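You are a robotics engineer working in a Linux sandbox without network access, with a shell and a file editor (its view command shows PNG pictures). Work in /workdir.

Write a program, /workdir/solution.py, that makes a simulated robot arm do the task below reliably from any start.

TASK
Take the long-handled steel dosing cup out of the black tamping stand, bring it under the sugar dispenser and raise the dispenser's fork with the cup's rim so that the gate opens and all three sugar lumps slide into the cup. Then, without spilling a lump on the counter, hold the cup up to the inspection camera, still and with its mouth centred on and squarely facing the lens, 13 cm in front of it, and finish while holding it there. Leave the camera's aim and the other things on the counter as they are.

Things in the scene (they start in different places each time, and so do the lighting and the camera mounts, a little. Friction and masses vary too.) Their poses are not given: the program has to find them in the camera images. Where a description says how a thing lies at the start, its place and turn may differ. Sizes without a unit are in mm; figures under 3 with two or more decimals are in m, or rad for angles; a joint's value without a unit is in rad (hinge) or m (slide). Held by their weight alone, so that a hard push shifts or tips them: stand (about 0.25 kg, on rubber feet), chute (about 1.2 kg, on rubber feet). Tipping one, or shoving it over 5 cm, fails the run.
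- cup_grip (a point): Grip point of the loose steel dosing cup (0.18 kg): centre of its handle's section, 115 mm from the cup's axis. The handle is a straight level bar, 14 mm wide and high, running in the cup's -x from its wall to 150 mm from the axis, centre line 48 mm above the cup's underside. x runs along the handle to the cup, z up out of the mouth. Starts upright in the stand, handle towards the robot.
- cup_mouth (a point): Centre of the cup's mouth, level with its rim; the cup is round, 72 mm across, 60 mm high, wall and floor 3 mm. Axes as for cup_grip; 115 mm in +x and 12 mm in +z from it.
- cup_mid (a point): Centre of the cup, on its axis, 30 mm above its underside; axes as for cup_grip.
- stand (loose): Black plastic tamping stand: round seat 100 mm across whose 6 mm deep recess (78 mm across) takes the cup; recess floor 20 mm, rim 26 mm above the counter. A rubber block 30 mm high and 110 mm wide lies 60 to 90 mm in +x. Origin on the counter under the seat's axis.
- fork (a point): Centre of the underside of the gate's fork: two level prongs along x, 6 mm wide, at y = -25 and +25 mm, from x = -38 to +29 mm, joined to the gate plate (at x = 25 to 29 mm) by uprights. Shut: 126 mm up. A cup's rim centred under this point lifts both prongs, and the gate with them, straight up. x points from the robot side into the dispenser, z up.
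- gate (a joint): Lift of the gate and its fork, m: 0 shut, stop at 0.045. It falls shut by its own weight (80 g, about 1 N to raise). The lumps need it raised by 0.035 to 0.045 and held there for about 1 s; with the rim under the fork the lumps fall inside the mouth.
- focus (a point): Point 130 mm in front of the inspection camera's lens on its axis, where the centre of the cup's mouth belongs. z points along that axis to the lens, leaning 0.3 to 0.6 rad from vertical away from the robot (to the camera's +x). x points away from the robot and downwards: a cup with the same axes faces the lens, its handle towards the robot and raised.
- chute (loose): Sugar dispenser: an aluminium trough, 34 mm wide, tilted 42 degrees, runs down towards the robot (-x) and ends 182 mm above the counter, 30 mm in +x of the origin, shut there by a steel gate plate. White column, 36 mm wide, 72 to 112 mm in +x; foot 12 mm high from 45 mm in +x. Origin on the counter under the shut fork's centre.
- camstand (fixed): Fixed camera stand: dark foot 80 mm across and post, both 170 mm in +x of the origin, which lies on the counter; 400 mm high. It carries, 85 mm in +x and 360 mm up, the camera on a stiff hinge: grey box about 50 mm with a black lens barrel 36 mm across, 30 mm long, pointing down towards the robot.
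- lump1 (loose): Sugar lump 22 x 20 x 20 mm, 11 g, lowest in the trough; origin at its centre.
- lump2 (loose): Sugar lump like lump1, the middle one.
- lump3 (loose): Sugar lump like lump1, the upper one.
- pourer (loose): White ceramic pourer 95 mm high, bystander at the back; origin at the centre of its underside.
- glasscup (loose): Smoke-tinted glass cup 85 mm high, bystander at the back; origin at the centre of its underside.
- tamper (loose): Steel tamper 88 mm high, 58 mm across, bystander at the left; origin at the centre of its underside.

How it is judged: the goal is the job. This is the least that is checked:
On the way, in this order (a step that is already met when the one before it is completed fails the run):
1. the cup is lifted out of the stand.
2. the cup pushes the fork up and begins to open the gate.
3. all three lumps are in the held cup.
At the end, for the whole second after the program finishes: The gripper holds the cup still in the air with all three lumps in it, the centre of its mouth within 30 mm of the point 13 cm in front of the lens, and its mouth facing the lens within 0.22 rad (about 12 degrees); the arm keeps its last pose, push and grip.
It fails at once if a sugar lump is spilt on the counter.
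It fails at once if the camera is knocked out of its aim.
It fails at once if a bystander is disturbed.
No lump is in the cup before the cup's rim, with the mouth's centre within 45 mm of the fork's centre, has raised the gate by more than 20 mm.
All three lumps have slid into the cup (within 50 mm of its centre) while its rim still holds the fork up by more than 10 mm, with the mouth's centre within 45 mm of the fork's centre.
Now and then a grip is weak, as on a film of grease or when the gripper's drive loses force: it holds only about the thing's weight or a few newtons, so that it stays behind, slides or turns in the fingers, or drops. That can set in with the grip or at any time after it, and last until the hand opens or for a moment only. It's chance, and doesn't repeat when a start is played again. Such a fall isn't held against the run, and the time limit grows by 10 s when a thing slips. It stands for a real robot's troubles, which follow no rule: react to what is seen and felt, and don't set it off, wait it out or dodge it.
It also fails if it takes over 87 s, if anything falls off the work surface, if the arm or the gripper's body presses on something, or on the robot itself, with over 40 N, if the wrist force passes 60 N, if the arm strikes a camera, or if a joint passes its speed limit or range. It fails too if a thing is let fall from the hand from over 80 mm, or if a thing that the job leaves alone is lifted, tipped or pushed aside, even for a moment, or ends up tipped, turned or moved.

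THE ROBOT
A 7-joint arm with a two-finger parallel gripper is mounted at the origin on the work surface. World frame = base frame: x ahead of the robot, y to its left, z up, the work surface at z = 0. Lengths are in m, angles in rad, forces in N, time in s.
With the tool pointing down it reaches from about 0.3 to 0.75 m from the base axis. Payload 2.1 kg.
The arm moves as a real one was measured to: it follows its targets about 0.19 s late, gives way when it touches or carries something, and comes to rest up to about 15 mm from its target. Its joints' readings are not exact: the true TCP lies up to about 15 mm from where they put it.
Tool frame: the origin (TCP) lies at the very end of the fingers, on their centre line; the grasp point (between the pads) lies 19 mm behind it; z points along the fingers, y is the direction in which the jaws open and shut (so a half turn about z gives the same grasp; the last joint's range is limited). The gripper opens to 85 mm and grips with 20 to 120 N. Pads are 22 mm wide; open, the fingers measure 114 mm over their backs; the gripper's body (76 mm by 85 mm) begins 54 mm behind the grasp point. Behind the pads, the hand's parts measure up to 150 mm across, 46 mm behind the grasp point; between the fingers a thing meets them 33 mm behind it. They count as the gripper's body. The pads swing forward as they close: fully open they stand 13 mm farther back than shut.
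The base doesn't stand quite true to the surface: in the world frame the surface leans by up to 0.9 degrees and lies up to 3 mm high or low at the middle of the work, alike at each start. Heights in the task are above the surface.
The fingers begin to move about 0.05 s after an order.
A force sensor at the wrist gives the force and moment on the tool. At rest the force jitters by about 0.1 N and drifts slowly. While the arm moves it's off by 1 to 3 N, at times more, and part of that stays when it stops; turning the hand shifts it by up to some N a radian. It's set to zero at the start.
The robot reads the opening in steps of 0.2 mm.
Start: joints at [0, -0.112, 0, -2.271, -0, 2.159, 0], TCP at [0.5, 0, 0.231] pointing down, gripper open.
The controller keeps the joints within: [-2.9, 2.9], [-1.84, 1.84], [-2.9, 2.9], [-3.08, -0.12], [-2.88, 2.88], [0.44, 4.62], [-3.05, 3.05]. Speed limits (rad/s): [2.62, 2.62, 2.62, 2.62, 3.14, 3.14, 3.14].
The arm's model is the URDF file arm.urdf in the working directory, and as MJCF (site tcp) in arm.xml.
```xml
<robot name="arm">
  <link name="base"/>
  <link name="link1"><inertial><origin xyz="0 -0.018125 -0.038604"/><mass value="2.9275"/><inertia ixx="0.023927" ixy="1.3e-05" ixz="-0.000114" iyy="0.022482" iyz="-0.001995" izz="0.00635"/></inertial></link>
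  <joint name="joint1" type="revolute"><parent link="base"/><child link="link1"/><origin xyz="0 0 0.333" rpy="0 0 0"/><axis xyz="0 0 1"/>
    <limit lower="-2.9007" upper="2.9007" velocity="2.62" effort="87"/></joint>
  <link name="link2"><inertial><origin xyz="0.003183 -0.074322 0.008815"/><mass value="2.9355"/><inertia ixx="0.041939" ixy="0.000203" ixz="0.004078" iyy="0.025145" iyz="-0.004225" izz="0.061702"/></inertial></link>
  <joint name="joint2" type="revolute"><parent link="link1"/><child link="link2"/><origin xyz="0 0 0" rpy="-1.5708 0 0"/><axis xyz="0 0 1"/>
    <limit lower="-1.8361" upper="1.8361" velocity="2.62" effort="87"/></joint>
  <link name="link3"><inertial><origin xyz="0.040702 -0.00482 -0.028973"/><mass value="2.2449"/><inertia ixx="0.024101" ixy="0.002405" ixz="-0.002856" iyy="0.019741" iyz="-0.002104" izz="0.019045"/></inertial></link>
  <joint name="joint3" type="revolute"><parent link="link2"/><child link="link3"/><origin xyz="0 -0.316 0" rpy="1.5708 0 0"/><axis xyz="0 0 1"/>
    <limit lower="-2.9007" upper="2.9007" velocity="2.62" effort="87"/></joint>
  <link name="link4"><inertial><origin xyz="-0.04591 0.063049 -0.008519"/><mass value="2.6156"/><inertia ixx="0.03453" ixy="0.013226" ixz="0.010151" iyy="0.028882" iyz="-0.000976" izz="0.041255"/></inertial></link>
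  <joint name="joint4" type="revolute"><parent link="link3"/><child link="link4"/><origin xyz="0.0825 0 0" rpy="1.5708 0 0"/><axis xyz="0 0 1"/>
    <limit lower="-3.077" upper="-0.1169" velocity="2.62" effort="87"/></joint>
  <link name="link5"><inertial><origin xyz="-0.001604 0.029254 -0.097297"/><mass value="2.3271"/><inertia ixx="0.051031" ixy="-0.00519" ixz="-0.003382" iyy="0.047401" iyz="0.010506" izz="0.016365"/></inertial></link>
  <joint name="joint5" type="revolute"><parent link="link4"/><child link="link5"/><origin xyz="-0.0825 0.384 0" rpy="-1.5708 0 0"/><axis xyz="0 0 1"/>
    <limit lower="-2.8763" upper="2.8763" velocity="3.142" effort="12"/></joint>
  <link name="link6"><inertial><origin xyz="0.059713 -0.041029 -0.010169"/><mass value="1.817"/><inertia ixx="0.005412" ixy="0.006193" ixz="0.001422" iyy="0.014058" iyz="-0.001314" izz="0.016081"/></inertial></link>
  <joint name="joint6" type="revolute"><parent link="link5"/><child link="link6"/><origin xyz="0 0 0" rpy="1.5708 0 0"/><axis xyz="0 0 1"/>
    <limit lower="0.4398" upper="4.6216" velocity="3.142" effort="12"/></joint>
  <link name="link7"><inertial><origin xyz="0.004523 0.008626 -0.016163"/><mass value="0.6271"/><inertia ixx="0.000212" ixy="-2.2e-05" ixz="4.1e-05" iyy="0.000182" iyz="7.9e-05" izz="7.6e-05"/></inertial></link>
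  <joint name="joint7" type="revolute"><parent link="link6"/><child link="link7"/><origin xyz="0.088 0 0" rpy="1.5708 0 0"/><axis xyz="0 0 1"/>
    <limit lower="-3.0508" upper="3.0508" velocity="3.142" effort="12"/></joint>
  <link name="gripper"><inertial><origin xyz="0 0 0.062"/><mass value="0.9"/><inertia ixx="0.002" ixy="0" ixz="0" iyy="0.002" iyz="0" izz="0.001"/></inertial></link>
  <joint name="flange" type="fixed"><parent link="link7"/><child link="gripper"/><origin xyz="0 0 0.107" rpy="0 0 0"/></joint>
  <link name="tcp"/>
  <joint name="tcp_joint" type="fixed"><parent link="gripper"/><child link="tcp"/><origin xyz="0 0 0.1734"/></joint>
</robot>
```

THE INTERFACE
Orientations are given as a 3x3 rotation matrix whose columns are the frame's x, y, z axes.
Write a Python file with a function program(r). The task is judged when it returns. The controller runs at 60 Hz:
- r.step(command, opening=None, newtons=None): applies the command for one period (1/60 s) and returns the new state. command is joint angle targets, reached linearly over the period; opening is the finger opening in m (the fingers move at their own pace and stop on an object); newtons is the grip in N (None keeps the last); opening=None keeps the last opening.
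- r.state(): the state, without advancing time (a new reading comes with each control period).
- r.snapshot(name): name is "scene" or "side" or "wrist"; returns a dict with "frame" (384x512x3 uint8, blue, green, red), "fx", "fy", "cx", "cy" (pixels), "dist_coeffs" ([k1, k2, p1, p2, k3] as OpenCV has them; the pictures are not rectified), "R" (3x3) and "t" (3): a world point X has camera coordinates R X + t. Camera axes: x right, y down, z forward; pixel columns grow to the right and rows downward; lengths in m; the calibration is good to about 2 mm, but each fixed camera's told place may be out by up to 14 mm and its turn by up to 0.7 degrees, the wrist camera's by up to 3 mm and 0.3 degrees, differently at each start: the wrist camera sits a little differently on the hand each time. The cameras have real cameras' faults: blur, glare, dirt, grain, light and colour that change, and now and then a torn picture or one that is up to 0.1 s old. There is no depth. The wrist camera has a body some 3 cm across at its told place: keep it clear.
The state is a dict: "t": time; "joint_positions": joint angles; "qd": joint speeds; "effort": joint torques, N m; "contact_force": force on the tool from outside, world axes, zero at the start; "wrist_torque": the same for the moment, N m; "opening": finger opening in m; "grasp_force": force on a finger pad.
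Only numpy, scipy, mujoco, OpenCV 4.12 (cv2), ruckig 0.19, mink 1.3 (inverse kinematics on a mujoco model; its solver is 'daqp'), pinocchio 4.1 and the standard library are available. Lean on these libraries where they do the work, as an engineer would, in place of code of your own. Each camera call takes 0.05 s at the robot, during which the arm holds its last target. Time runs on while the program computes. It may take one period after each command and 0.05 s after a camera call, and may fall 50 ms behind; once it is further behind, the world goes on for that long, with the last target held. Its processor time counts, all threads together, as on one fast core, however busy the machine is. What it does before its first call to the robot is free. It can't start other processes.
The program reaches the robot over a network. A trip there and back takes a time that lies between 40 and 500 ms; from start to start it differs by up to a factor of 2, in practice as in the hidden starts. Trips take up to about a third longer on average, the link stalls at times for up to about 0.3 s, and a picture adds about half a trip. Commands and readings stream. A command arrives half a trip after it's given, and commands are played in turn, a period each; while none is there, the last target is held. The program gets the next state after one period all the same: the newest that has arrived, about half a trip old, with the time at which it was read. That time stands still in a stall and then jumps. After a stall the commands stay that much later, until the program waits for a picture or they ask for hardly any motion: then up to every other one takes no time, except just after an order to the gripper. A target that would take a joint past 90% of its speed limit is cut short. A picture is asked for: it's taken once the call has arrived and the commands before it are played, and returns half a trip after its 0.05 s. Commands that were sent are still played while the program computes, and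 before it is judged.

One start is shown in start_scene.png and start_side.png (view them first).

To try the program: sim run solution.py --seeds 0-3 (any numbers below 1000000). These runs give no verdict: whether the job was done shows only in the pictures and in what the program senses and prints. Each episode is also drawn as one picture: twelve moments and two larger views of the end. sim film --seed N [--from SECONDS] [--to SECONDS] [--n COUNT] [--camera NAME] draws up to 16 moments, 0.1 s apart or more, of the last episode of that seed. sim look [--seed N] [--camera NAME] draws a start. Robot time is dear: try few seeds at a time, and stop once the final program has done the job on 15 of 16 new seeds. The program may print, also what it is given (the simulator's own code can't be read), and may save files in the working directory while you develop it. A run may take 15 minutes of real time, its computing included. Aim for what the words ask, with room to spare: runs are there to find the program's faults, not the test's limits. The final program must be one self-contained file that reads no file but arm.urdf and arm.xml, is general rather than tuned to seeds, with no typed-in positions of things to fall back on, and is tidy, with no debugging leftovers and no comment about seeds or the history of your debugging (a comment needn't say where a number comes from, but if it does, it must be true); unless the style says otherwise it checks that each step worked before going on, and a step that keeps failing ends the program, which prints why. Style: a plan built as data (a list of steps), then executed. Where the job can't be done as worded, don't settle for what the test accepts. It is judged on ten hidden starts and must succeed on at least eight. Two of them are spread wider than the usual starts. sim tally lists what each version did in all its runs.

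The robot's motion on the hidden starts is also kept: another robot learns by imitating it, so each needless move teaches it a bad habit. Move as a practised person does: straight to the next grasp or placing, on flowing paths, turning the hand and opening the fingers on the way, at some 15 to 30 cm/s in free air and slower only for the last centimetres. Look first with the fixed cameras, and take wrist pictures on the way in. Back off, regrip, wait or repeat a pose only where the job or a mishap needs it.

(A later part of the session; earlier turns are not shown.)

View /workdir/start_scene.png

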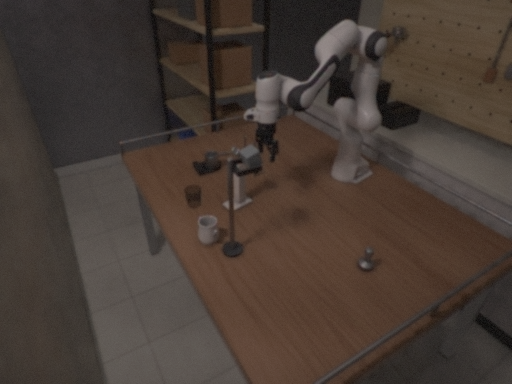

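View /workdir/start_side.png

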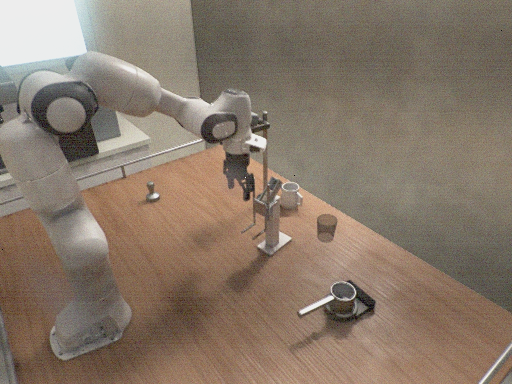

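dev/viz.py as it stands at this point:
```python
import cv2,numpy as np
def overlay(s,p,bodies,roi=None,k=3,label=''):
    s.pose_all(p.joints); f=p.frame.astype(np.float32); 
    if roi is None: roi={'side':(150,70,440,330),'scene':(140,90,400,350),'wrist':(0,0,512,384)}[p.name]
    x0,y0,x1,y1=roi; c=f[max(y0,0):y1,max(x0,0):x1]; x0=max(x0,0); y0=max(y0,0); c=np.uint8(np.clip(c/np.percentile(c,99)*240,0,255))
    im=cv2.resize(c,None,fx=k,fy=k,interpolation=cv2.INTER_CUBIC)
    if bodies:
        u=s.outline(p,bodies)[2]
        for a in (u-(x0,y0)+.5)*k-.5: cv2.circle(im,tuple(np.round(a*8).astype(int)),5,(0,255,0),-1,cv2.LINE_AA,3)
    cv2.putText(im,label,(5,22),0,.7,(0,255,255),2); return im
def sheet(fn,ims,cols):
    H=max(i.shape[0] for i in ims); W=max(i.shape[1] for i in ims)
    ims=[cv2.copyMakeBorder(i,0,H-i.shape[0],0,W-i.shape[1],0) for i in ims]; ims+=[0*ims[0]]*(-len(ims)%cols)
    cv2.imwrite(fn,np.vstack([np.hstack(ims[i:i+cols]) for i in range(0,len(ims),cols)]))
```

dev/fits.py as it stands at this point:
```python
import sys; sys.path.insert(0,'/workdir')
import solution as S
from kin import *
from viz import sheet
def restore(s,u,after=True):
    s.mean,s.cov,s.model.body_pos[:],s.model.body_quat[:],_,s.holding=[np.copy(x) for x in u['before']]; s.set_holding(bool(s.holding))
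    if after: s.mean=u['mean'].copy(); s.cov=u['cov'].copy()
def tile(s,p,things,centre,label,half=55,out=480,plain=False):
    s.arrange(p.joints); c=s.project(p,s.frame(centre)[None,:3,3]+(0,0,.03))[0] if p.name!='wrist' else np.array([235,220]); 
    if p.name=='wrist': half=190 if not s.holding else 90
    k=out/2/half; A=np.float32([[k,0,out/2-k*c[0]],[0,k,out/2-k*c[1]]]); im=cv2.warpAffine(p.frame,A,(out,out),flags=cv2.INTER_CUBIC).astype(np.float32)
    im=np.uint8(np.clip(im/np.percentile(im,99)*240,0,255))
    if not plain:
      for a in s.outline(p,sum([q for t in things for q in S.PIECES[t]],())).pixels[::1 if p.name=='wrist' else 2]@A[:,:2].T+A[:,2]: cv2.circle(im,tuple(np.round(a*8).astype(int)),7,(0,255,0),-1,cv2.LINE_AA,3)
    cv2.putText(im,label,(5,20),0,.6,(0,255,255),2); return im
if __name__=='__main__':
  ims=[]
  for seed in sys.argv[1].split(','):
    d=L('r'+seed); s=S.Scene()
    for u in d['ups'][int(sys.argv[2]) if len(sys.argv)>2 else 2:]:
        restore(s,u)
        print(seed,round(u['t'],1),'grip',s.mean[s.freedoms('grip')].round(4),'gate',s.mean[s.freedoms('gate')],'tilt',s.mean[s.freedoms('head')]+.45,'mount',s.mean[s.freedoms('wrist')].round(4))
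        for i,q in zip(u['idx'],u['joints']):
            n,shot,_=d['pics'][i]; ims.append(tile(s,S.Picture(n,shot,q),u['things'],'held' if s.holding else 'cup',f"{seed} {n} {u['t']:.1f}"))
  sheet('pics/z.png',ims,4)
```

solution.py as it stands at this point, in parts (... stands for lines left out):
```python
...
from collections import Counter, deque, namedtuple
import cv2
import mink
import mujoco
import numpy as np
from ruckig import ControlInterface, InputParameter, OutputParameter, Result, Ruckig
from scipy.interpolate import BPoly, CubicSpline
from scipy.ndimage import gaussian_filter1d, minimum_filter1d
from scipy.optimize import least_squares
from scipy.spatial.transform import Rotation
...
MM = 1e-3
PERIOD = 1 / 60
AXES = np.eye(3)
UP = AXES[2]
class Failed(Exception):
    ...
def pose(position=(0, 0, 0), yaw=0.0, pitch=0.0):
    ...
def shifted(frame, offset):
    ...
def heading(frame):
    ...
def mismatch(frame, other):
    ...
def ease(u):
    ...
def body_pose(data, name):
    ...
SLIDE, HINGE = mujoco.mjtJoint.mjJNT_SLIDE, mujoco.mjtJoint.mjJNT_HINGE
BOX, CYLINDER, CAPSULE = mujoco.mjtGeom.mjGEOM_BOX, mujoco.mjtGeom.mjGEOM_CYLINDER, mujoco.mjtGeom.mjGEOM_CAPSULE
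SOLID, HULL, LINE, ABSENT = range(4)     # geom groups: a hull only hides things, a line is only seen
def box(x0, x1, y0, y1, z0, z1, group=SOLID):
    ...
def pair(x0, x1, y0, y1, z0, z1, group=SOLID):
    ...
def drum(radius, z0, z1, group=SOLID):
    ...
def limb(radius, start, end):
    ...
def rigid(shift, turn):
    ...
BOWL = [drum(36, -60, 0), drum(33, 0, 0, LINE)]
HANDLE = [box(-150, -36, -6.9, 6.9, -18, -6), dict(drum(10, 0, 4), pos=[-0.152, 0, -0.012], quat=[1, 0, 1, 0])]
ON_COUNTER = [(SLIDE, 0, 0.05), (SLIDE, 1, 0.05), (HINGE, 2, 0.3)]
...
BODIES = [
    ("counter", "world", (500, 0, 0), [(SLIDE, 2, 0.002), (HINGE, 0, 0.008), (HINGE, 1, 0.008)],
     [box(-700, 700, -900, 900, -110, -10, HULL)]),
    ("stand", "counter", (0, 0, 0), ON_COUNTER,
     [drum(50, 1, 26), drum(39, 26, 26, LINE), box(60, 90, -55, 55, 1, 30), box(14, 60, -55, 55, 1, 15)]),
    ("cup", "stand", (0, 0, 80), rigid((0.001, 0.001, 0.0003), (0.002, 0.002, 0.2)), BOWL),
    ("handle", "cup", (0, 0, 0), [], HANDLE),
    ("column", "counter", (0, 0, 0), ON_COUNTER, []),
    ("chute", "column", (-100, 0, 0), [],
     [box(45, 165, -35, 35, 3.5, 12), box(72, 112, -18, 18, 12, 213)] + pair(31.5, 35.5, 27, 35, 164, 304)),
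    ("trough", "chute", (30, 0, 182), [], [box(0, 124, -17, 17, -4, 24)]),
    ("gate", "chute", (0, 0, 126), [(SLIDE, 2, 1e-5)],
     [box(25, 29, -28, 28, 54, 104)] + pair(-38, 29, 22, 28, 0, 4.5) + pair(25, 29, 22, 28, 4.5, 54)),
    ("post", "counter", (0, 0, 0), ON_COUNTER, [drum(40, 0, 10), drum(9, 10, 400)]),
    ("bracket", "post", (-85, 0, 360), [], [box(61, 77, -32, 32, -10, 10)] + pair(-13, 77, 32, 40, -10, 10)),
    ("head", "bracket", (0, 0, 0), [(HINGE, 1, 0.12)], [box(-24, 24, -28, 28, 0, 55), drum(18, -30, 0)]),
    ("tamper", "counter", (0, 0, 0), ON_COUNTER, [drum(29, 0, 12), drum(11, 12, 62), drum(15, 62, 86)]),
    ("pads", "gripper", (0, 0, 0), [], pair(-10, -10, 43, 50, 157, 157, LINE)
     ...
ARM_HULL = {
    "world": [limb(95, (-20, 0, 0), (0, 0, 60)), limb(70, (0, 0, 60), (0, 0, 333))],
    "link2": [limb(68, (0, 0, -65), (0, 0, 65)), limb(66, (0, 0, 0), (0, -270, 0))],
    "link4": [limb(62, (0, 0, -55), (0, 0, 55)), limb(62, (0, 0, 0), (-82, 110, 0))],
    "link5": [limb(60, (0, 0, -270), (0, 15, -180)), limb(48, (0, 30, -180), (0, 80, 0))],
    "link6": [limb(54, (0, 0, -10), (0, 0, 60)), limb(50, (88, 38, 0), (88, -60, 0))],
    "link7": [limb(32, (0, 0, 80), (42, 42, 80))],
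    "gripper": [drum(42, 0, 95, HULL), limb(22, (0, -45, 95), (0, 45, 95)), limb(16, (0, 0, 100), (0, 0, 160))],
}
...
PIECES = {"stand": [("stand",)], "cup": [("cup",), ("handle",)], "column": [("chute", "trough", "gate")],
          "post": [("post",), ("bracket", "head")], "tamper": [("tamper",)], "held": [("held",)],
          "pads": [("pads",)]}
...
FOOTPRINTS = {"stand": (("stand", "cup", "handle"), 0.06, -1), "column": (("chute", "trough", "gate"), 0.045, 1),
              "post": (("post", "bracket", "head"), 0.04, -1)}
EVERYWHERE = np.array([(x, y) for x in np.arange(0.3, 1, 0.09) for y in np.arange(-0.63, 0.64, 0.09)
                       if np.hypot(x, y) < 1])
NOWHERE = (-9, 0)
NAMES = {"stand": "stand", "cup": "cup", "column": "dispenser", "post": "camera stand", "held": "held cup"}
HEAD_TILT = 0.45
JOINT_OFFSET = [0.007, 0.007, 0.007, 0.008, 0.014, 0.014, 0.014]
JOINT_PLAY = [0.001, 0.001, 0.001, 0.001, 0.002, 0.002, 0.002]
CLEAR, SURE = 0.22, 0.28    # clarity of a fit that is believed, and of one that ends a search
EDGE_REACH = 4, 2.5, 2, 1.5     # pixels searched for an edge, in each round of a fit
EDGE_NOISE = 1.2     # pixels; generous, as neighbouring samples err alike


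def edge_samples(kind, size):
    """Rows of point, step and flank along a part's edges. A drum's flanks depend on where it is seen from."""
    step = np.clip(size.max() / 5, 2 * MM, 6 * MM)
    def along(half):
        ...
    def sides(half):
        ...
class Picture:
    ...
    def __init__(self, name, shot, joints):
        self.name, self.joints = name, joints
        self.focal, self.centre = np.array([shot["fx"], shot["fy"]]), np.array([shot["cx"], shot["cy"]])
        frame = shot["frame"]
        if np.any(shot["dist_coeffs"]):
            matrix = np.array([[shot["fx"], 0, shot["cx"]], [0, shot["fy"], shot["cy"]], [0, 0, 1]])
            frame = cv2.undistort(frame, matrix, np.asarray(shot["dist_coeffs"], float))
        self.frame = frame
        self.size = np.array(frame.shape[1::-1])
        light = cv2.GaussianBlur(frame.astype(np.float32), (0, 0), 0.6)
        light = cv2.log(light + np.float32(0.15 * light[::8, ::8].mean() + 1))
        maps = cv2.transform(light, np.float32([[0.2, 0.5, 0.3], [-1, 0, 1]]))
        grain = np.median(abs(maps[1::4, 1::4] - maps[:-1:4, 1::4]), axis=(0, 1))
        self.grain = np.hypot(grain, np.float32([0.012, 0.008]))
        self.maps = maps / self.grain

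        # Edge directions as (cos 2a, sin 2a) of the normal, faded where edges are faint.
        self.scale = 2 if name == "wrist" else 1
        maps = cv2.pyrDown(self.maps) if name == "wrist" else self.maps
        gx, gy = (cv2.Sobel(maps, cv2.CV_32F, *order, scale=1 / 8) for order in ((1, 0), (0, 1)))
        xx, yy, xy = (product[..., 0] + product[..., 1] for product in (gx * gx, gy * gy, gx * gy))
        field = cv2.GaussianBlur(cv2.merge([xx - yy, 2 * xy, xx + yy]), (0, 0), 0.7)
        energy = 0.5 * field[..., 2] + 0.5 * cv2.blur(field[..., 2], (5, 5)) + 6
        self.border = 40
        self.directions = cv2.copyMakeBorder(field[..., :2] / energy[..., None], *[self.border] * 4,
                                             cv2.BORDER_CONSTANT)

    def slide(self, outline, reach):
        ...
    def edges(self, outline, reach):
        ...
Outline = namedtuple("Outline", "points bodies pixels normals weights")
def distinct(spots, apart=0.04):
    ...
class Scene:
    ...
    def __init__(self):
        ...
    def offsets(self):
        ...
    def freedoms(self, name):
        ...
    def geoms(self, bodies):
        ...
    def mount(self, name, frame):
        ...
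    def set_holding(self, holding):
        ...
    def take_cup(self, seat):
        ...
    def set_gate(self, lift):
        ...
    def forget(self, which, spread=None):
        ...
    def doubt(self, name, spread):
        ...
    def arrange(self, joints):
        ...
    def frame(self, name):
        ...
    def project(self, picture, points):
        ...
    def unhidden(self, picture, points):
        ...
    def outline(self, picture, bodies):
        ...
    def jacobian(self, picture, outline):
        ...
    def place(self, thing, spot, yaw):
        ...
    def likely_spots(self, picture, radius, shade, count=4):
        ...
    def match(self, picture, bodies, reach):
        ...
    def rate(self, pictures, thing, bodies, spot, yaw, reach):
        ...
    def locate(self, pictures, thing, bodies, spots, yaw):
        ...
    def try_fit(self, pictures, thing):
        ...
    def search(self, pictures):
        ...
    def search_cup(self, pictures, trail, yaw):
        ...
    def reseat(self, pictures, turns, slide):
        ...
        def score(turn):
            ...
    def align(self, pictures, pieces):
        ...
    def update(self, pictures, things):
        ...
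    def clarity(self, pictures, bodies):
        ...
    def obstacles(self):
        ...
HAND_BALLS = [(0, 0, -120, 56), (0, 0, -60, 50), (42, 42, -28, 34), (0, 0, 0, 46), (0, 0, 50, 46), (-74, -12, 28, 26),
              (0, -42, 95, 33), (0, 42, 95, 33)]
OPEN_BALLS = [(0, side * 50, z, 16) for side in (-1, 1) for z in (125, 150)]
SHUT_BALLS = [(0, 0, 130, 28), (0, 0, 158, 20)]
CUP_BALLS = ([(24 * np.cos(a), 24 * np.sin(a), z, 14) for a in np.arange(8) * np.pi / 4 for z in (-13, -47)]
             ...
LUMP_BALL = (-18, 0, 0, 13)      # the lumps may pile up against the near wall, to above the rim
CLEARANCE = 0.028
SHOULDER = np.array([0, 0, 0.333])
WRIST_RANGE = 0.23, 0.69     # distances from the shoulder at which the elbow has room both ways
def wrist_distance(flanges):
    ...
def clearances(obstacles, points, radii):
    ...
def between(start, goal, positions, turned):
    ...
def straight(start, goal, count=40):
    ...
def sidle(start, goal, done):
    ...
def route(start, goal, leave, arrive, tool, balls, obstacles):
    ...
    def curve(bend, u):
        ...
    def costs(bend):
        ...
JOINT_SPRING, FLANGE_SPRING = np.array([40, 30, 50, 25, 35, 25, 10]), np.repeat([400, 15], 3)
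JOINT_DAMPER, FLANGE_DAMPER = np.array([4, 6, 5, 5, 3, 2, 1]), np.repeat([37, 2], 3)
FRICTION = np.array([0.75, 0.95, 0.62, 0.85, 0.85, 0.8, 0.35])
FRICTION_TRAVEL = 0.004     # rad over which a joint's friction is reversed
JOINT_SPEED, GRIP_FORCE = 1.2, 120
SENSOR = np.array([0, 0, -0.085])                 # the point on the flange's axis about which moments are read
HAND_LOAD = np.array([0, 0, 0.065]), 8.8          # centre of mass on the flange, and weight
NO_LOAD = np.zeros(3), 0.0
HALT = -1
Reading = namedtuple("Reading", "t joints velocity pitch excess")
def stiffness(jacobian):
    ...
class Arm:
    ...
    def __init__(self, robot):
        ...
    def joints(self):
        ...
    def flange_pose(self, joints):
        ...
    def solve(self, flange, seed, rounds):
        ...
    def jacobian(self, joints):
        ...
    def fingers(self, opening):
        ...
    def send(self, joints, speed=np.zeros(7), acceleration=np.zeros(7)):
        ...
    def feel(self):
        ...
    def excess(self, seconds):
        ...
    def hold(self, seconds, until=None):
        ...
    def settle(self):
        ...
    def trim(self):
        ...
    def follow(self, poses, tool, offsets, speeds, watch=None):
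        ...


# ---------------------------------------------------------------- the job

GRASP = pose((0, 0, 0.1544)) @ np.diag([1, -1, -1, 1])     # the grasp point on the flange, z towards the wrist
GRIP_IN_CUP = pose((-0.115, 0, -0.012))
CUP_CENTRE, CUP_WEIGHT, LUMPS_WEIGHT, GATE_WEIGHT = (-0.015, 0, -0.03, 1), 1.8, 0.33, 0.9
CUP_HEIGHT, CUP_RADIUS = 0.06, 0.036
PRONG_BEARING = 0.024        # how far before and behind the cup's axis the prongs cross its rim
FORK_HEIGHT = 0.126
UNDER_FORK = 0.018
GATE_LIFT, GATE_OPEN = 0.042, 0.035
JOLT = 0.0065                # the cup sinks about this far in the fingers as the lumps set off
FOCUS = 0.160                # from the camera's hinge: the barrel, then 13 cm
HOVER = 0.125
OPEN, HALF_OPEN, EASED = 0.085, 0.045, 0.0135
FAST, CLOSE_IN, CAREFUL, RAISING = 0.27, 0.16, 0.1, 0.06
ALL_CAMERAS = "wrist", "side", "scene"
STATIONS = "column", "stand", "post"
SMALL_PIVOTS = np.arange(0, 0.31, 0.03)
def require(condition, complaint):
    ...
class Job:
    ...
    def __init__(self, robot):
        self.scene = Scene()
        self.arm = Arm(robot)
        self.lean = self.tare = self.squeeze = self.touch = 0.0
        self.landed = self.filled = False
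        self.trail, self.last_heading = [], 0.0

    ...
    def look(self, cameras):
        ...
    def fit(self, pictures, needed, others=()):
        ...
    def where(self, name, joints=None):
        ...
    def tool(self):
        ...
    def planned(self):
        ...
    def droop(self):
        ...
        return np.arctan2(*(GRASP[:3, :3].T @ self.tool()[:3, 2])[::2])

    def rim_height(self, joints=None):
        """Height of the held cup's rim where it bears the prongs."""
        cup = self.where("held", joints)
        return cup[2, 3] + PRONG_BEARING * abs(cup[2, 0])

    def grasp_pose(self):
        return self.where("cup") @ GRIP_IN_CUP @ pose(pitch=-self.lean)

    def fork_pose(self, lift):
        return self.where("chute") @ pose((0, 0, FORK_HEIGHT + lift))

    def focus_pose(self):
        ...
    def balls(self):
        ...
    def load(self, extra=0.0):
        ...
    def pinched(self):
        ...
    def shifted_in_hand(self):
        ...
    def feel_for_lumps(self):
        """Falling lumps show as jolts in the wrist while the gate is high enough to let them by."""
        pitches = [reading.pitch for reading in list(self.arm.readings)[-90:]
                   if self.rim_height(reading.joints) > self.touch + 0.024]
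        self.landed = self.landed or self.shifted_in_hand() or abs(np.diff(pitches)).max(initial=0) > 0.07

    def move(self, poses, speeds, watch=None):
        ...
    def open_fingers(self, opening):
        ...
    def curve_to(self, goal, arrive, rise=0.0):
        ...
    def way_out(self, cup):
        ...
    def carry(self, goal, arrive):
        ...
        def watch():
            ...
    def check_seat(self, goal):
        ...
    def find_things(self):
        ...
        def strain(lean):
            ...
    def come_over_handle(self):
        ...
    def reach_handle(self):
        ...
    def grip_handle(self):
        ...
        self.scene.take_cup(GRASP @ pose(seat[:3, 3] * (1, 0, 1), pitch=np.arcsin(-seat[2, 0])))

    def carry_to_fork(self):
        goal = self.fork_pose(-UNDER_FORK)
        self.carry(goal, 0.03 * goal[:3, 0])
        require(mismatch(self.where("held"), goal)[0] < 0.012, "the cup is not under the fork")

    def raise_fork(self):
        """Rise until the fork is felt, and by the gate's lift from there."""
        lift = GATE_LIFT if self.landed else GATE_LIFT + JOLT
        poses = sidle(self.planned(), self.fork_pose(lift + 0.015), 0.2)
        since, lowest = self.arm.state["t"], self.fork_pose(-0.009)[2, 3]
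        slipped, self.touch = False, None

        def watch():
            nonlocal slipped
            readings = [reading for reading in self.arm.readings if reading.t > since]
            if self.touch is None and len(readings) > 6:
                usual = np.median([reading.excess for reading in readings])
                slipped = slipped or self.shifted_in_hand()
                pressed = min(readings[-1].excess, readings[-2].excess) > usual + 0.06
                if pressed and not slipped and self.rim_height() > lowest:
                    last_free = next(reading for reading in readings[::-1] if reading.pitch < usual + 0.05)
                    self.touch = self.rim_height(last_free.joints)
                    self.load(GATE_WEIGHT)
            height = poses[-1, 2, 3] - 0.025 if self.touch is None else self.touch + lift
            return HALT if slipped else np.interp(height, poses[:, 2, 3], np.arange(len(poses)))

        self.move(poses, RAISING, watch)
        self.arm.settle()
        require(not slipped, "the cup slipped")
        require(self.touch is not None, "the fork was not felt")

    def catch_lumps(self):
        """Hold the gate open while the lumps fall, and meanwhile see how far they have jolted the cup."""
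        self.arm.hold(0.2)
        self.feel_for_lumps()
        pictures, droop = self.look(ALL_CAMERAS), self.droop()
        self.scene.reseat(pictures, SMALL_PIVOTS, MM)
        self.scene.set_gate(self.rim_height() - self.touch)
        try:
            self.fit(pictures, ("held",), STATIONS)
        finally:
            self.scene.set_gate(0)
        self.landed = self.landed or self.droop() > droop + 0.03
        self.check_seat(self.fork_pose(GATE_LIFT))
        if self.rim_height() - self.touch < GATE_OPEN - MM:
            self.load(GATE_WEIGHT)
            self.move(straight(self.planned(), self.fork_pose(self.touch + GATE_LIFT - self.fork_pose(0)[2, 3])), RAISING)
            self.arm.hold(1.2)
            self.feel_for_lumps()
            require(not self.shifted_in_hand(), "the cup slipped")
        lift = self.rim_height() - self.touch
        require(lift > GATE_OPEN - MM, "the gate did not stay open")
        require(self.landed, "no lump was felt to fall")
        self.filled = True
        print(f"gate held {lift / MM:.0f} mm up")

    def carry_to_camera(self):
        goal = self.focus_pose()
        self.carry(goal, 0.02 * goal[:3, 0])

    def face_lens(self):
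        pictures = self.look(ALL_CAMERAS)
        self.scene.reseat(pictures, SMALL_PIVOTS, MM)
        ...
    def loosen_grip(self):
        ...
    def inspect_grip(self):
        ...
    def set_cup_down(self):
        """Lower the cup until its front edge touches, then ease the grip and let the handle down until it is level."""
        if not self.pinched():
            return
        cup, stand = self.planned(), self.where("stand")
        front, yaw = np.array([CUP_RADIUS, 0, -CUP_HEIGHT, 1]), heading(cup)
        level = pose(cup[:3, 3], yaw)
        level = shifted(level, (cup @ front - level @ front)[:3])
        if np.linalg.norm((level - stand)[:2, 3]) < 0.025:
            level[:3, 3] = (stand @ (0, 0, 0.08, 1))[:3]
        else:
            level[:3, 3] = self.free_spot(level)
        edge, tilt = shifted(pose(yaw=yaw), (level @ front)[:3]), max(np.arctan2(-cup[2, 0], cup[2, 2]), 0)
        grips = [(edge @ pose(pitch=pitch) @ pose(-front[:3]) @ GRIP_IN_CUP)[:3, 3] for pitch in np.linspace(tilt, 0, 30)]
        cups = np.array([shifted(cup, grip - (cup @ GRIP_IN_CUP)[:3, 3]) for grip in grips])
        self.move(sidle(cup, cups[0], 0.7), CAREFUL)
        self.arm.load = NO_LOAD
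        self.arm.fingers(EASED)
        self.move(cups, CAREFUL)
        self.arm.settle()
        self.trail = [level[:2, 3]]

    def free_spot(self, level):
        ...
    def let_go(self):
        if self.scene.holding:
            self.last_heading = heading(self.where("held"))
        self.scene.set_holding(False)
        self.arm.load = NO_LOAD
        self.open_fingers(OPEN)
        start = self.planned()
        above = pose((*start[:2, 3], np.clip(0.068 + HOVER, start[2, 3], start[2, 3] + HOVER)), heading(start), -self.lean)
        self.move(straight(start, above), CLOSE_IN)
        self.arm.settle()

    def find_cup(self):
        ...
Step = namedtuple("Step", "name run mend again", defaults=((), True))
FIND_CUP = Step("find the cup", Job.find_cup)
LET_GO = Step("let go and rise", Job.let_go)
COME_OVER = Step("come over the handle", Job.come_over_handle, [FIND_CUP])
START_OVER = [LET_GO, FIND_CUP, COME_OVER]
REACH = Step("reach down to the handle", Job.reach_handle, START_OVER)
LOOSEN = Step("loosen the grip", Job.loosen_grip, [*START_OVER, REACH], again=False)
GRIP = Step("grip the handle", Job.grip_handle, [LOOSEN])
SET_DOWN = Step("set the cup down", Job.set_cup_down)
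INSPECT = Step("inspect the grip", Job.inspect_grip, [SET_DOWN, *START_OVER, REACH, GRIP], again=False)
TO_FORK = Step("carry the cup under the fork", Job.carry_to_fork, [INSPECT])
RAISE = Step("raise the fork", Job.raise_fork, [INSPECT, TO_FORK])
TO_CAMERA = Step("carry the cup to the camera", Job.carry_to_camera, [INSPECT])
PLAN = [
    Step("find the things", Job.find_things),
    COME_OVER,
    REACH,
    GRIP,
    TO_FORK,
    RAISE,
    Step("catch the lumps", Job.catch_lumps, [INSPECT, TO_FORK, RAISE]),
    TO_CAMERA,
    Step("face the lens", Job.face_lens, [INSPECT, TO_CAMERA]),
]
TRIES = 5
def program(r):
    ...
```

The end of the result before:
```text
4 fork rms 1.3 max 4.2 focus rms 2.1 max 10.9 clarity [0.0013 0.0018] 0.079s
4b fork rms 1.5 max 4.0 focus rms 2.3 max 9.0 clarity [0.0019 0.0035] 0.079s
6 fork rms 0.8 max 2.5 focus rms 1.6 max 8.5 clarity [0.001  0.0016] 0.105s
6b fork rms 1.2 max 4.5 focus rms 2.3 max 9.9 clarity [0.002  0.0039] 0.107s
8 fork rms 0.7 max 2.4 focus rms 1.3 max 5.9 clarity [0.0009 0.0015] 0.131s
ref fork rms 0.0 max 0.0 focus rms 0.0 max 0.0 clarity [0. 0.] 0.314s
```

```bash
cd /workdir && python - <<'E'
s=open('solution.py').read()
def rep(a,b,n=1):
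    global s
    assert s.count(a)==n,(a,s.count(a)); s=s.replace(a,b)
rep("EDGE_REACH = 4, 2.5, 2, 1.5     #","EDGE_REACH = 4, 3, 2.5, 2, 2, 1.5     #")
rep("        self.frame = frame\n","")
a=s.index("    def raise_fork(self):"); b=s.index("    def carry_to_camera(self):")
s=s[:a]+'''    def raise_fork(self):
        """Rise until the fork is felt, and by the gate's lift from there."""
        lift = GATE_LIFT if self.landed else GATE_LIFT + JOLT
        poses = sidle(self.planned(), self.fork_pose(lift + 0.015), 0.2)
        self.fork_height, usual = self.fork_pose(0)[2, 3], self.arm.excess(0.15)
        felt = slipped = False

        def watch():
            nonlocal felt, slipped
            readings = list(self.arm.readings)[-12:]
            slipped = slipped or (not felt and self.shifted_in_hand())
            pressed = min(readings[-1].excess, readings[-2].excess) > usual + 0.06
            if pressed and not felt and self.rim_height() > self.fork_height - 0.009:
                free = max((k for k, reading in enumerate(readings) if reading.pitch < usual + 0.05), default=0)
                heights = [self.rim_height(reading.joints) for reading in readings[free:free + 2]]
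                self.fork_height, felt = np.clip(self.fork_height, min(heights), max(heights)), True
                self.load(GATE_WEIGHT)
            height = self.fork_height + (lift if felt else lift - 0.008)
            return HALT if slipped else np.interp(height, poses[:, 2, 3], np.arange(len(poses)))

        self.move(poses, RAISING, watch)
        self.arm.settle()
        self.feel_for_lumps()
        require(not slipped, "the cup slipped")
        require(felt, "the fork was not felt")

    def catch_lumps(self):
        """Hold the gate open while the lumps fall, and meanwhile see how far they have jolted the cup."""
        self.arm.hold(0.2)
        self.feel_for_lumps()
        pictures, droop = self.look(ALL_CAMERAS), self.droop()
        self.scene.reseat(pictures, SMALL_PIVOTS, MM)
        self.scene.set_gate(self.gate_lift())
        try:
            self.fit(pictures, ("held",), STATIONS)
        finally:
            self.scene.set_gate(0)
        self.landed = self.landed or self.droop() > droop + 0.03
        self.check_seat(self.fork_pose(GATE_LIFT))
        if self.gate_lift() < GATE_OPEN - MM:
            goal = self.fork_pose(0)
            goal[2, 3] = self.fork_height + GATE_LIFT
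            self.load(GATE_WEIGHT)
            self.move(straight(self.planned(), goal), RAISING)
            self.arm.hold(1.2)
            self.feel_for_lumps()
            require(not self.shifted_in_hand(), "the cup slipped")
        require(self.gate_lift() > GATE_OPEN - MM, "the gate did not stay open")
        require(self.landed, "no lump was felt to fall")
        self.filled = True
        print(f"gate held {self.gate_lift() / MM:.0f} mm up")

'''+s[b:]
rep('''        pitches = [reading.pitch for reading in list(self.arm.readings)[-90:]
                   if self.rim_height(reading.joints) > self.touch + 0.024]
        self.landed = self.landed or self.shifted_in_hand() or abs(np.diff(pitches)).max(initial=0) > 0.07
''','''        pitches = [reading.pitch for reading in list(self.arm.readings)[-90:] if self.gate_lift(reading.joints) > 0.024]
        if len(pitches) > 1 and (self.shifted_in_hand() or abs(np.diff(pitches)).max() > 0.07):
            self.landed = True
''')
rep('''    def grasp_pose(self):''','''    def gate_lift(self, joints=None):
        return self.rim_height(joints) - self.fork_height

    def grasp_pose(self):''')
rep('''        self.lean = self.tare = self.squeeze = self.touch = 0.0
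        self.landed = self.filled = False
        self.trail, self.last_heading = [], 0.0
''','''        self.lean = 0.0             # of the hand from vertical as it takes the cup
        self.tare = 0.0             # the excess moment when nothing is amiss
        self.squeeze = 0.0          # the pads' force when the cup was last known to sit still
        self.fork_height = 0.0      # the shut fork's, as felt
        self.landed = False         # lumps have come down
        self.filled = False         # ... and the gate has been open long enough for all of them
        self.trail, self.last_heading = [], 0.0      # where to look for the cup if it is lost
''')
rep('''        grips = [(edge @ pose(pitch=pitch) @ pose(-front[:3]) @ GRIP_IN_CUP)[:3, 3] for pitch in np.linspace(tilt, 0, 30)]
''','''        grips = [(edge @ pose(pitch=pitch) @ pose(-front[:3]) @ GRIP_IN_CUP)[:3, 3]
                 for pitch in np.linspace(tilt, 0, 30)]
''')
rep('''        above = pose((*start[:2, 3], np.clip(0.068 + HOVER, start[2, 3], start[2, 3] + HOVER)), heading(start), -self.lean)
        self.move(straight(start, above), CLOSE_IN)
''','''        height = np.clip(SEAT_HEIGHT + CUP_HEIGHT + GRIP_IN_CUP[2, 3] + HOVER, start[2, 3], start[2, 3] + HOVER)
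        self.move(straight(start, pose((*start[:2, 3], height), heading(start), -self.lean)), CLOSE_IN)
''')
rep("(stand @ (0, 0, 0.08, 1))[:3]","(stand @ (0, 0, SEAT_HEIGHT + CUP_HEIGHT, 1))[:3]")
rep("CUP_HEIGHT, CUP_RADIUS = 0.06, 0.036","CUP_HEIGHT, CUP_RADIUS, SEAT_HEIGHT = 0.06, 0.036, 0.02")
open('solution.py','w').write(s)
s=open('dev/fits.py').read()
s=s.replace("from viz import sheet\n","from viz import sheet\n_I=S.Picture.__init__\ndef _init(s,n,shot,q): _I(s,n,shot,q); s.frame=shot['frame']\nS.Picture.__init__=_init\n")
open('dev/fits.py','w').write(s)
E
awk 'length>120{print FILENAME": "FNR}' solution.py; python -m pyflakes solution.py 2>&1 | head; sed -n '/^# -* the job/,$p' solution.py; sed -n 128,152p solution.py
```

```text
# ---------------------------------------------------------------- the job

GRASP = pose((0, 0, 0.1544)) @ np.diag([1, -1, -1, 1])     # the grasp point on the flange, z towards the wrist
GRIP_IN_CUP = pose((-0.115, 0, -0.012))
CUP_CENTRE, CUP_WEIGHT, LUMPS_WEIGHT, GATE_WEIGHT = (-0.015, 0, -0.03, 1), 1.8, 0.33, 0.9
CUP_HEIGHT, CUP_RADIUS, SEAT_HEIGHT = 0.06, 0.036, 0.02
PRONG_BEARING = 0.024        # how far before and behind the cup's axis the prongs cross its rim
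FORK_HEIGHT = 0.126
UNDER_FORK = 0.018
GATE_LIFT, GATE_OPEN = 0.042, 0.035
JOLT = 0.0065                # the cup sinks about this far in the fingers as the lumps set off
FOCUS = 0.160                # from the camera's hinge: the barrel, then 13 cm
HOVER = 0.125
OPEN, HALF_OPEN, EASED = 0.085, 0.045, 0.0135
FAST, CLOSE_IN, CAREFUL, RAISING = 0.27, 0.16, 0.1, 0.06
ALL_CAMERAS = "wrist", "side", "scene"
STATIONS = "column", "stand", "post"
SMALL_PIVOTS = np.arange(0, 0.31, 0.03)


def require(condition, complaint):
    if not condition:
        raise Failed(complaint)


class Job:
    """The steps. Each one ends by checking that it worked, and raises Failed if it did not."""

    def __init__(self, robot):
        self.scene = Scene()
        self.arm = Arm(robot)
        self.lean = 0.0             # of the hand from vertical as it takes the cup
        self.tare = 0.0             # the excess moment when nothing is amiss
        self.squeeze = 0.0          # the pads' force when the cup was last known to sit still
        self.fork_height = 0.0      # the shut fork's, as felt
        self.landed = False         # lumps have come down
        self.filled = False         # ... and the gate has been open long enough for all of them
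        self.trail, self.last_heading = [], 0.0      # where to look for the cup if it is lost

    # Looking and knowing

    def look(self, cameras):
        pictures = []
        for name in cameras:
            shot = self.arm.robot.snapshot(name)
            self.arm.state = self.arm.robot.state()
            told = np.eye(4)
            told[:3, :3], told[:3, 3] = shot["R"].T, -shot["R"].T @ shot["t"]
            if name != "wrist":
                self.scene.mount(name, told)
            elif not self.arm.readings:      # the mount is taken while the arm has not yet moved
                self.scene.mount(name, np.linalg.inv(self.arm.flange_pose(self.arm.joints)) @ told)
            pictures.append(Picture(name, shot, self.arm.joints))
        return pictures

    def fit(self, pictures, needed, others=()):
        """Fit the scene to the pictures; if a needed thing isn't clearly there, undo the fit and fail."""
        before = self.scene.mean.copy(), self.scene.cov.copy()
        clarity = self.scene.update(pictures, needed + others)
        if min(clarity[thing] for thing in needed) < CLEAR:
            self.scene.mean, self.scene.cov = before
            raise Failed("the pictures don't clearly show the " + NAMES[min(needed, key=clarity.get)])

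    def where(self, name, joints=None):
        self.scene.arrange(self.arm.joints if joints is None else joints)
        return self.scene.frame(name)

    def tool(self):
        """The frame that paths move, on the flange: the held cup or else the grasp point."""
        return np.linalg.inv(self.where("gripper")) @ self.where("held") if self.scene.holding else GRASP

    def planned(self):
        """Where the tool was last sent."""
        tool = self.tool()
        return self.where("gripper", self.arm.wanted) @ tool

    def droop(self):
        """The angle by which the hand must lean for the held cup to be level."""
        return np.arctan2(*(GRASP[:3, :3].T @ self.tool()[:3, 2])[::2])

    def rim_height(self, joints=None):
        """Height of the held cup's rim where it bears the prongs."""
        cup = self.where("held", joints)
        return cup[2, 3] + PRONG_BEARING * abs(cup[2, 0])

    def gate_lift(self, joints=None):
        return self.rim_height(joints) - self.fork_height

    def grasp_pose(self):
        return self.where("cup") @ GRIP_IN_CUP @ pose(pitch=-self.lean)

    def fork_pose(self, lift):
        return self.where("chute") @ pose((0, 0, FORK_HEIGHT + lift))

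    def focus_pose(self):
        return self.where("head") @ pose((0, 0, -FOCUS))

    def balls(self):
        balls = MM * np.array(HAND_BALLS + (SHUT_BALLS if self.scene.holding else OPEN_BALLS))
        if not self.scene.holding:
            return balls
        cup, tool = MM * np.array(CUP_BALLS + ([LUMP_BALL] if self.landed else [])), self.tool()
        return np.r_[balls, np.c_[cup[:, :3] @ tool[:3, :3].T + tool[:3, 3], cup[:, 3]]]

    # Feeling and moving

    def load(self, extra=0.0):
        self.arm.load = (self.tool() @ CUP_CENTRE)[:3], CUP_WEIGHT + LUMPS_WEIGHT * self.landed + extra

    def pinched(self):
        """Whether the handle is between the pads."""
        return 0.009 < self.arm.state["opening"] < 0.018

    def shifted_in_hand(self):
        """The pads' force stays steady unless the handle moves between them."""
        return not self.pinched() or abs(self.arm.state["grasp_force"] - self.squeeze) > 1.5

    def feel_for_lumps(self):
        """Falling lumps show as jolts in the wrist while the gate is high enough to let them by."""
        pitches = [reading.pitch for reading in list(self.arm.readings)[-90:] if self.gate_lift(reading.joints) > 0.024]
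        if len(pitches) > 1 and (self.shifted_in_hand() or abs(np.diff(pitches)).max() > 0.07):
            self.landed = True

    def move(self, poses, speeds, watch=None):
        if len(poses) > 1 and np.abs(poses[-1] - poses[0]).max() > MM:
            self.arm.follow(poses, self.tool(), self.scene.offsets, speeds, watch)

    def open_fingers(self, opening):
        self.arm.fingers(opening)
        self.arm.hold(1.5, until=lambda: self.arm.state["opening"] > 0.75 * opening)
        require(self.arm.state["opening"] > 0.75 * opening, "the fingers did not open")

    def curve_to(self, goal, arrive, rise=0.0):
        """Poses and speeds that go straight up or down by `rise`, then on a clear curve that ends along `arrive`."""
        start, tool = self.planned(), self.tool()
        clear = shifted(start, rise * UP)
        line = straight(start, clear, round(abs(rise) / 0.002) + 1)[:-1]
        way = goal[:3, 3] - clear[:3, 3]
        leave = 0.05 * UP if rise > 0 else -0.025 * UP if rise < 0 else None
        curve = route(clear, goal, leave, way / 10 + arrive, tool, self.balls(), self.scene.obstacles())
        return np.r_[line, curve], np.r_[np.full(len(line), CAREFUL), np.full(len(curve), FAST)]

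    def way_out(self, cup):
        """How far the cup must first go down to be clear of the fork, or up to be clear of the stand or counter."""
        fork, stand, dip = self.fork_pose(0), self.where("stand"), CUP_RADIUS * abs(cup[2, 0])
        above_fork = cup[2, 3] + dip - fork[2, 3]
        if np.linalg.norm((cup - fork)[:2, 3]) < 0.05 and above_fork > -0.008:
            return -above_fork - 0.012
        by_stand = np.linalg.norm((cup - stand)[:2, 3]) < 0.12
        rise = stand[2, 3] + (0.038 if by_stand else 0.018) - (cup[2, 3] - CUP_HEIGHT * cup[2, 2] - dip)
        return rise if rise > 0.004 else 0.0

    def carry(self, goal, arrive):
        """Take the cup off its support or down from the fork, and on to the goal. Stop if it slips."""
        start = self.planned()
        rise = self.way_out(start)
        free, alarms = rise == 0, 0
        self.load()
        self.trail = deque([start[:2, 3]], maxlen=40)

        def watch():
            nonlocal free, alarms
            if alarms < 3:
                cup, change = self.where("held"), self.arm.readings[-1].excess - self.tare
                self.trail.append(cup[:2, 3])
                free = free or (cup - start)[2, 3] * np.sign(rise) > abs(rise) - 0.008
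                alarms = 3 if self.shifted_in_hand() else alarms + 1 if free and abs(change) > 0.11 else 0
                if free and not alarms:
                    self.tare += 0.04 * change      # the sensor's zero wanders as the hand turns
            return HALT if alarms == 3 else None

        self.move(*self.curve_to(goal, arrive, rise), watch)
        self.arm.settle()
        require(watch() != HALT, "the cup slipped")

    def check_seat(self, goal):
        """The cup must hang in the fingers alone, and straight enough for the hand to bring it to the goal."""
        self.load()
        self.squeeze = self.arm.state["grasp_force"]
        require(self.pinched() and self.squeeze > 60, "the grip is weak or empty")
        reach = wrist_distance(goal @ np.linalg.inv(self.tool()))
        require(self.droop() < (0.9 if self.landed else max(0.36, self.lean + 0.1))
                and WRIST_RANGE[0] - 0.015 < reach < WRIST_RANGE[1] + 0.02, "the cup has turned too far in the fingers")

    # The job's steps

    def find_things(self):
        wrist, *fixed = self.look(ALL_CAMERAS)
        self.scene.search(fixed)
        self.fit(fixed, STATIONS, ("cup", "tamper"))
        self.scene.update([wrist], ("pads", "stand", "cup", "column", "post"))
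        cups = np.array([self.where("cup"), self.fork_pose(-UNDER_FORK), self.fork_pose(GATE_LIFT), self.focus_pose()])
        self.trail, self.last_heading = [cups[0, :2, 3]], heading(cups[0])

        def strain(lean):
            """A slight lean keeps the wrist off the camera; more or less of it brings far or near poses in reach."""
            reach = wrist_distance(cups @ GRIP_IN_CUP @ pose(pitch=-lean) @ np.linalg.inv(GRASP))
            return abs(reach - np.clip(reach, *WRIST_RANGE)).max() + 0.01 * abs(lean - 0.15)

        self.lean = min(np.arange(0, 0.36, 0.025), key=strain)

    def come_over_handle(self):
        goal = shifted(self.grasp_pose(), HOVER * UP)
        if np.abs(goal - self.planned()).max() > 0.02:
            self.move(*self.curve_to(goal, -0.015 * UP))
            self.arm.settle()
        self.scene.doubt("cup", (0, 0, 0, 0, 0, 0.06))
        self.fit(self.look(("wrist",)), ("cup",), ("pads", *STATIONS))
        self.arm.trim()

    def reach_handle(self):
        self.arm.fingers(HALF_OPEN)
        self.move(sidle(self.planned(), self.grasp_pose(), 0.7), CLOSE_IN)
        require(np.linalg.norm(self.arm.state["contact_force"]) < 12, "the fingers ran into something")

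    def grip_handle(self):
        """Close the fingers, and meanwhile take a second look at the stations, now that the arm stands elsewhere."""
        self.tare = self.arm.excess(0.3)
        self.arm.fingers(0)
        self.arm.hold(PERIOD)
        self.scene.update(self.look(("side", "scene")), STATIONS)
        self.arm.hold(0.6, until=lambda: self.arm.state["grasp_force"] > 100)
        self.arm.hold(0.05)
        self.squeeze = self.arm.state["grasp_force"]
        require(self.pinched() and self.squeeze > 60, "the fingers have no firm hold of the handle")
        seat = np.linalg.inv(self.where("gripper") @ GRASP) @ self.where("cup") @ GRIP_IN_CUP
        self.scene.take_cup(GRASP @ pose(seat[:3, 3] * (1, 0, 1), pitch=np.arcsin(-seat[2, 0])))

    def carry_to_fork(self):
        goal = self.fork_pose(-UNDER_FORK)
        self.carry(goal, 0.03 * goal[:3, 0])
        require(mismatch(self.where("held"), goal)[0] < 0.012, "the cup is not under the fork")

    def raise_fork(self):
        """Rise until the fork is felt, and by the gate's lift from there."""
        lift = GATE_LIFT if self.landed else GATE_LIFT + JOLT
        poses = sidle(self.planned(), self.fork_pose(lift + 0.015), 0.2)
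        self.fork_height, usual = self.fork_pose(0)[2, 3], self.arm.excess(0.15)
        felt = slipped = False

        def watch():
            nonlocal felt, slipped
            readings = list(self.arm.readings)[-12:]
            slipped = slipped or (not felt and self.shifted_in_hand())
            pressed = min(readings[-1].excess, readings[-2].excess) > usual + 0.06
            if pressed and not felt and self.rim_height() > self.fork_height - 0.009:
                free = max((k for k, reading in enumerate(readings) if reading.pitch < usual + 0.05), default=0)
                heights = [self.rim_height(reading.joints) for reading in readings[free:free + 2]]
                self.fork_height, felt = np.clip(self.fork_height, min(heights), max(heights)), True
                self.load(GATE_WEIGHT)
            height = self.fork_height + (lift if felt else lift - 0.008)
            return HALT if slipped else np.interp(height, poses[:, 2, 3], np.arange(len(poses)))

        self.move(poses, RAISING, watch)
        self.arm.settle()
        self.feel_for_lumps()
        require(not slipped, "the cup slipped")
        require(felt, "the fork was not felt")

    def catch_lumps(self):
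        """Hold the gate open while the lumps fall, and meanwhile see how far they have jolted the cup."""
        self.arm.hold(0.2)
        self.feel_for_lumps()
        pictures, droop = self.look(ALL_CAMERAS), self.droop()
        self.scene.reseat(pictures, SMALL_PIVOTS, MM)
        self.scene.set_gate(self.gate_lift())
        try:
            self.fit(pictures, ("held",), STATIONS)
        finally:
            self.scene.set_gate(0)
        self.landed = self.landed or self.droop() > droop + 0.03
        self.check_seat(self.fork_pose(GATE_LIFT))
        if self.gate_lift() < GATE_OPEN - MM:
            goal = self.fork_pose(0)
            goal[2, 3] = self.fork_height + GATE_LIFT
            self.load(GATE_WEIGHT)
            self.move(straight(self.planned(), goal), RAISING)
            self.arm.hold(1.2)
            self.feel_for_lumps()
            require(not self.shifted_in_hand(), "the cup slipped")
        require(self.gate_lift() > GATE_OPEN - MM, "the gate did not stay open")
        require(self.landed, "no lump was felt to fall")
        self.filled = True
        print(f"gate held {self.gate_lift() / MM:.0f} mm up")

    def carry_to_camera(self):
        goal = self.focus_pose()
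        self.carry(goal, 0.02 * goal[:3, 0])

    def face_lens(self):
        pictures = self.look(ALL_CAMERAS)
        self.scene.reseat(pictures, SMALL_PIVOTS, MM)
        self.fit(pictures, ("held",), STATIONS)
        distance, angle = mismatch(self.where("held"), self.focus_pose())
        if distance > 0.007 or angle > 0.05:
            self.arm.trim()
            self.move(straight(self.planned(), self.focus_pose()), CAREFUL)
            self.arm.hold(0.3)
        self.arm.hold(0.1)
        require(not self.shifted_in_hand(), "the cup slipped")
        distance, angle = mismatch(self.where("held"), self.focus_pose())
        require(distance < 0.012 and angle < 0.08, "the cup is not squarely in front of the lens")
        print(f"holding the cup {distance / MM:.0f} mm and {angle:.2f} rad from the camera's focus, as seen")

    # Steps for mishaps

    def loosen_grip(self):
        require(self.pinched(), "the fingers missed the handle")
        self.open_fingers(HALF_OPEN)

    def inspect_grip(self):
        """See how the cup sits in the fingers now, and whether the job can go on with that."""
        self.arm.hold(0.3)
        require(self.pinched(), "the cup is gone from the fingers")
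        pictures = self.look(ALL_CAMERAS)
        self.scene.reseat(pictures, np.arange(-0.1, 1.7, 0.04) + self.lean - self.droop(), 0.004)
        self.fit(pictures, ("held",))
        self.check_seat(self.focus_pose() if self.filled else self.fork_pose(0))
        self.arm.hold(0.2)
        require(self.arm.excess(0.1) - self.tare > -0.12, "the fingers no longer carry the cup")

    def set_cup_down(self):
        """Lower the cup until its front edge touches, then ease the grip and let the handle down until it is level."""
        if not self.pinched():
            return
        cup, stand = self.planned(), self.where("stand")
        front, yaw = np.array([CUP_RADIUS, 0, -CUP_HEIGHT, 1]), heading(cup)
        level = pose(cup[:3, 3], yaw)
        level = shifted(level, (cup @ front - level @ front)[:3])
        if np.linalg.norm((level - stand)[:2, 3]) < 0.025:
            level[:3, 3] = (stand @ (0, 0, SEAT_HEIGHT + CUP_HEIGHT, 1))[:3]
        else:
            level[:3, 3] = self.free_spot(level)
        edge, tilt = shifted(pose(yaw=yaw), (level @ front)[:3]), max(np.arctan2(-cup[2, 0], cup[2, 2]), 0)
        grips = [(edge @ pose(pitch=pitch) @ pose(-front[:3]) @ GRIP_IN_CUP)[:3, 3]
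                 for pitch in np.linspace(tilt, 0, 30)]
        cups = np.array([shifted(cup, grip - (cup @ GRIP_IN_CUP)[:3, 3]) for grip in grips])
        self.move(sidle(cup, cups[0], 0.7), CAREFUL)
        self.arm.load = NO_LOAD
        self.arm.fingers(EASED)
        self.move(cups, CAREFUL)
        self.arm.settle()
        self.trail = [level[:2, 3]]

    def free_spot(self, level):
        """The nearest place, no farther out, where a cup with this heading can stand on the bare counter."""
        offsets = np.mgrid[-0.2:0.001:0.02, -0.14:0.141:0.02, 0:1].reshape(3, -1).T
        spots = np.r_[level[:2, 3], self.where("counter")[2, 3] + CUP_HEIGHT] + offsets
        cups = np.array([shifted(level, spot - level[:3, 3]) for spot in spots])
        balls = MM * np.array(CUP_BALLS + [(-115, y, -12, 20) for y in (-45, 0, 45)])
        gaps = clearances(self.scene.obstacles(), balls[:, :3] @ level[:3, :3].T + spots[:, None], balls[:, 3])
        reach = wrist_distance(cups @ GRIP_IN_CUP @ pose(pitch=-self.lean) @ np.linalg.inv(GRASP))
        cramped = (gaps[1:].min(axis=0) < 0.02) | (reach < WRIST_RANGE[0])
        return spots[np.argmin(np.linalg.norm(offsets, axis=1) + cramped)]

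    def let_go(self):
        if self.scene.holding:
            self.last_heading = heading(self.where("held"))
        self.scene.set_holding(False)
        self.arm.load = NO_LOAD
        self.open_fingers(OPEN)
        start = self.planned()
        height = np.clip(SEAT_HEIGHT + CUP_HEIGHT + GRIP_IN_CUP[2, 3] + HOVER, start[2, 3], start[2, 3] + HOVER)
        self.move(straight(start, pose((*start[:2, 3], height), heading(start), -self.lean)), CLOSE_IN)
        self.arm.settle()

    def find_cup(self):
        pictures = self.look(ALL_CAMERAS)
        self.scene.search_cup(pictures, distinct(self.trail), self.last_heading)
        self.fit(pictures, ("cup",), ("stand",))
        self.scene.forget(self.scene.freedoms("cup"), (0.008, 0.008, 0.006, 0.03, 0.06, 0.08))


# ---------------------------------------------------------------- the plan

# When a step fails, the steps that mend it are run, and then the step again unless they take its place.
Step = namedtuple("Step", "name run mend again", defaults=((), True))

FIND_CUP = Step("find the cup", Job.find_cup)
LET_GO = Step("let go and rise", Job.let_go)
COME_OVER = Step("come over the handle", Job.come_over_handle, [FIND_CUP])
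START_OVER = [LET_GO, FIND_CUP, COME_OVER]
REACH = Step("reach down to the handle", Job.reach_handle, START_OVER)
LOOSEN = Step("loosen the grip", Job.loosen_grip, [*START_OVER, REACH], again=False)
GRIP = Step("grip the handle", Job.grip_handle, [LOOSEN])
SET_DOWN = Step("set the cup down", Job.set_cup_down)
INSPECT = Step("inspect the grip", Job.inspect_grip, [SET_DOWN, *START_OVER, REACH, GRIP], again=False)
TO_FORK = Step("carry the cup under the fork", Job.carry_to_fork, [INSPECT])
RAISE = Step("raise the fork", Job.raise_fork, [INSPECT, TO_FORK])
TO_CAMERA = Step("carry the cup to the camera", Job.carry_to_camera, [INSPECT])

PLAN = [
    Step("find the things", Job.find_things),
    COME_OVER,
    REACH,
    GRIP,
    TO_FORK,
    RAISE,
    Step("catch the lumps", Job.catch_lumps, [INSPECT, TO_FORK, RAISE]),
    TO_CAMERA,
    Step("face the lens", Job.face_lens, [INSPECT, TO_CAMERA]),
]
TRIES = 5


def program(r):
    job, todo, failures = Job(r), deque(PLAN), Counter()
    while todo:
        step = todo.popleft()
        try:
            step.run(job)
        except Failed as trouble:
            failures[step.name] += 1
            print(f"{job.arm.state['t']:.1f} s, {step.name}: {trouble}")
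            if failures[step.name] == TRIES:
                print(f"giving up: '{step.name}' failed {TRIES} times")
                return
            todo.extendleft(reversed([*step.mend, step] if step.again else step.mend))
    "link6": [limb(54, (0, 0, -10), (0, 0, 60)), limb(50, (88, 38, 0), (88, -60, 0))],
    "link7": [limb(32, (0, 0, 80), (42, 42, 80))],
    "gripper": [drum(42, 0, 95, HULL), limb(22, (0, -45, 95), (0, 45, 95)), limb(16, (0, 0, 100), (0, 0, 160))],
}
# Each thing as the pieces (groups of bodies) that are laid over a picture as one.
PIECES = {"stand": [("stand",)], "cup": [("cup",), ("handle",)], "column": [("chute", "trough", "gate")],
          "post": [("post",), ("bracket", "head")], "tamper": [("tamper",)], "held": [("held",)],
          "pads": [("pads",)]}
# For the search: the bodies that stand on each foot, the foot's radius, and whether it is dark (-1) or white (1).
FOOTPRINTS = {"stand": (("stand", "cup", "handle"), 0.06, -1), "column": (("chute", "trough", "gate"), 0.045, 1),
              "post": (("post", "bracket", "head"), 0.04, -1)}
EVERYWHERE = np.array([(x, y) for x in np.arange(0.3, 1, 0.09) for y in np.arange(-0.63, 0.64, 0.09)
                       if np.hypot(x, y) < 1])
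NOWHERE = (-9, 0)
NAMES = {"stand": "stand", "cup": "cup", "column": "dispenser", "post": "camera stand", "held": "held cup"}
HEAD_TILT = 0.45
JOINT_OFFSET = [0.007, 0.007, 0.007, 0.008, 0.014, 0.014, 0.014]
JOINT_PLAY = [0.001, 0.001, 0.001, 0.001, 0.002, 0.002, 0.002]
CLEAR, SURE = 0.22, 0.28    # clarity of a fit that is believed, and of one that ends a search
EDGE_REACH = 4, 3, 2.5, 2, 2, 1.5     # pixels searched for an edge, in each round of a fit
EDGE_NOISE = 1.2     # pixels; generous, as neighbouring samples err alike


def edge_samples(kind, size):
    """Rows of point, step and flank along a part's edges. A drum's flanks depend on where it is seen from."""
```

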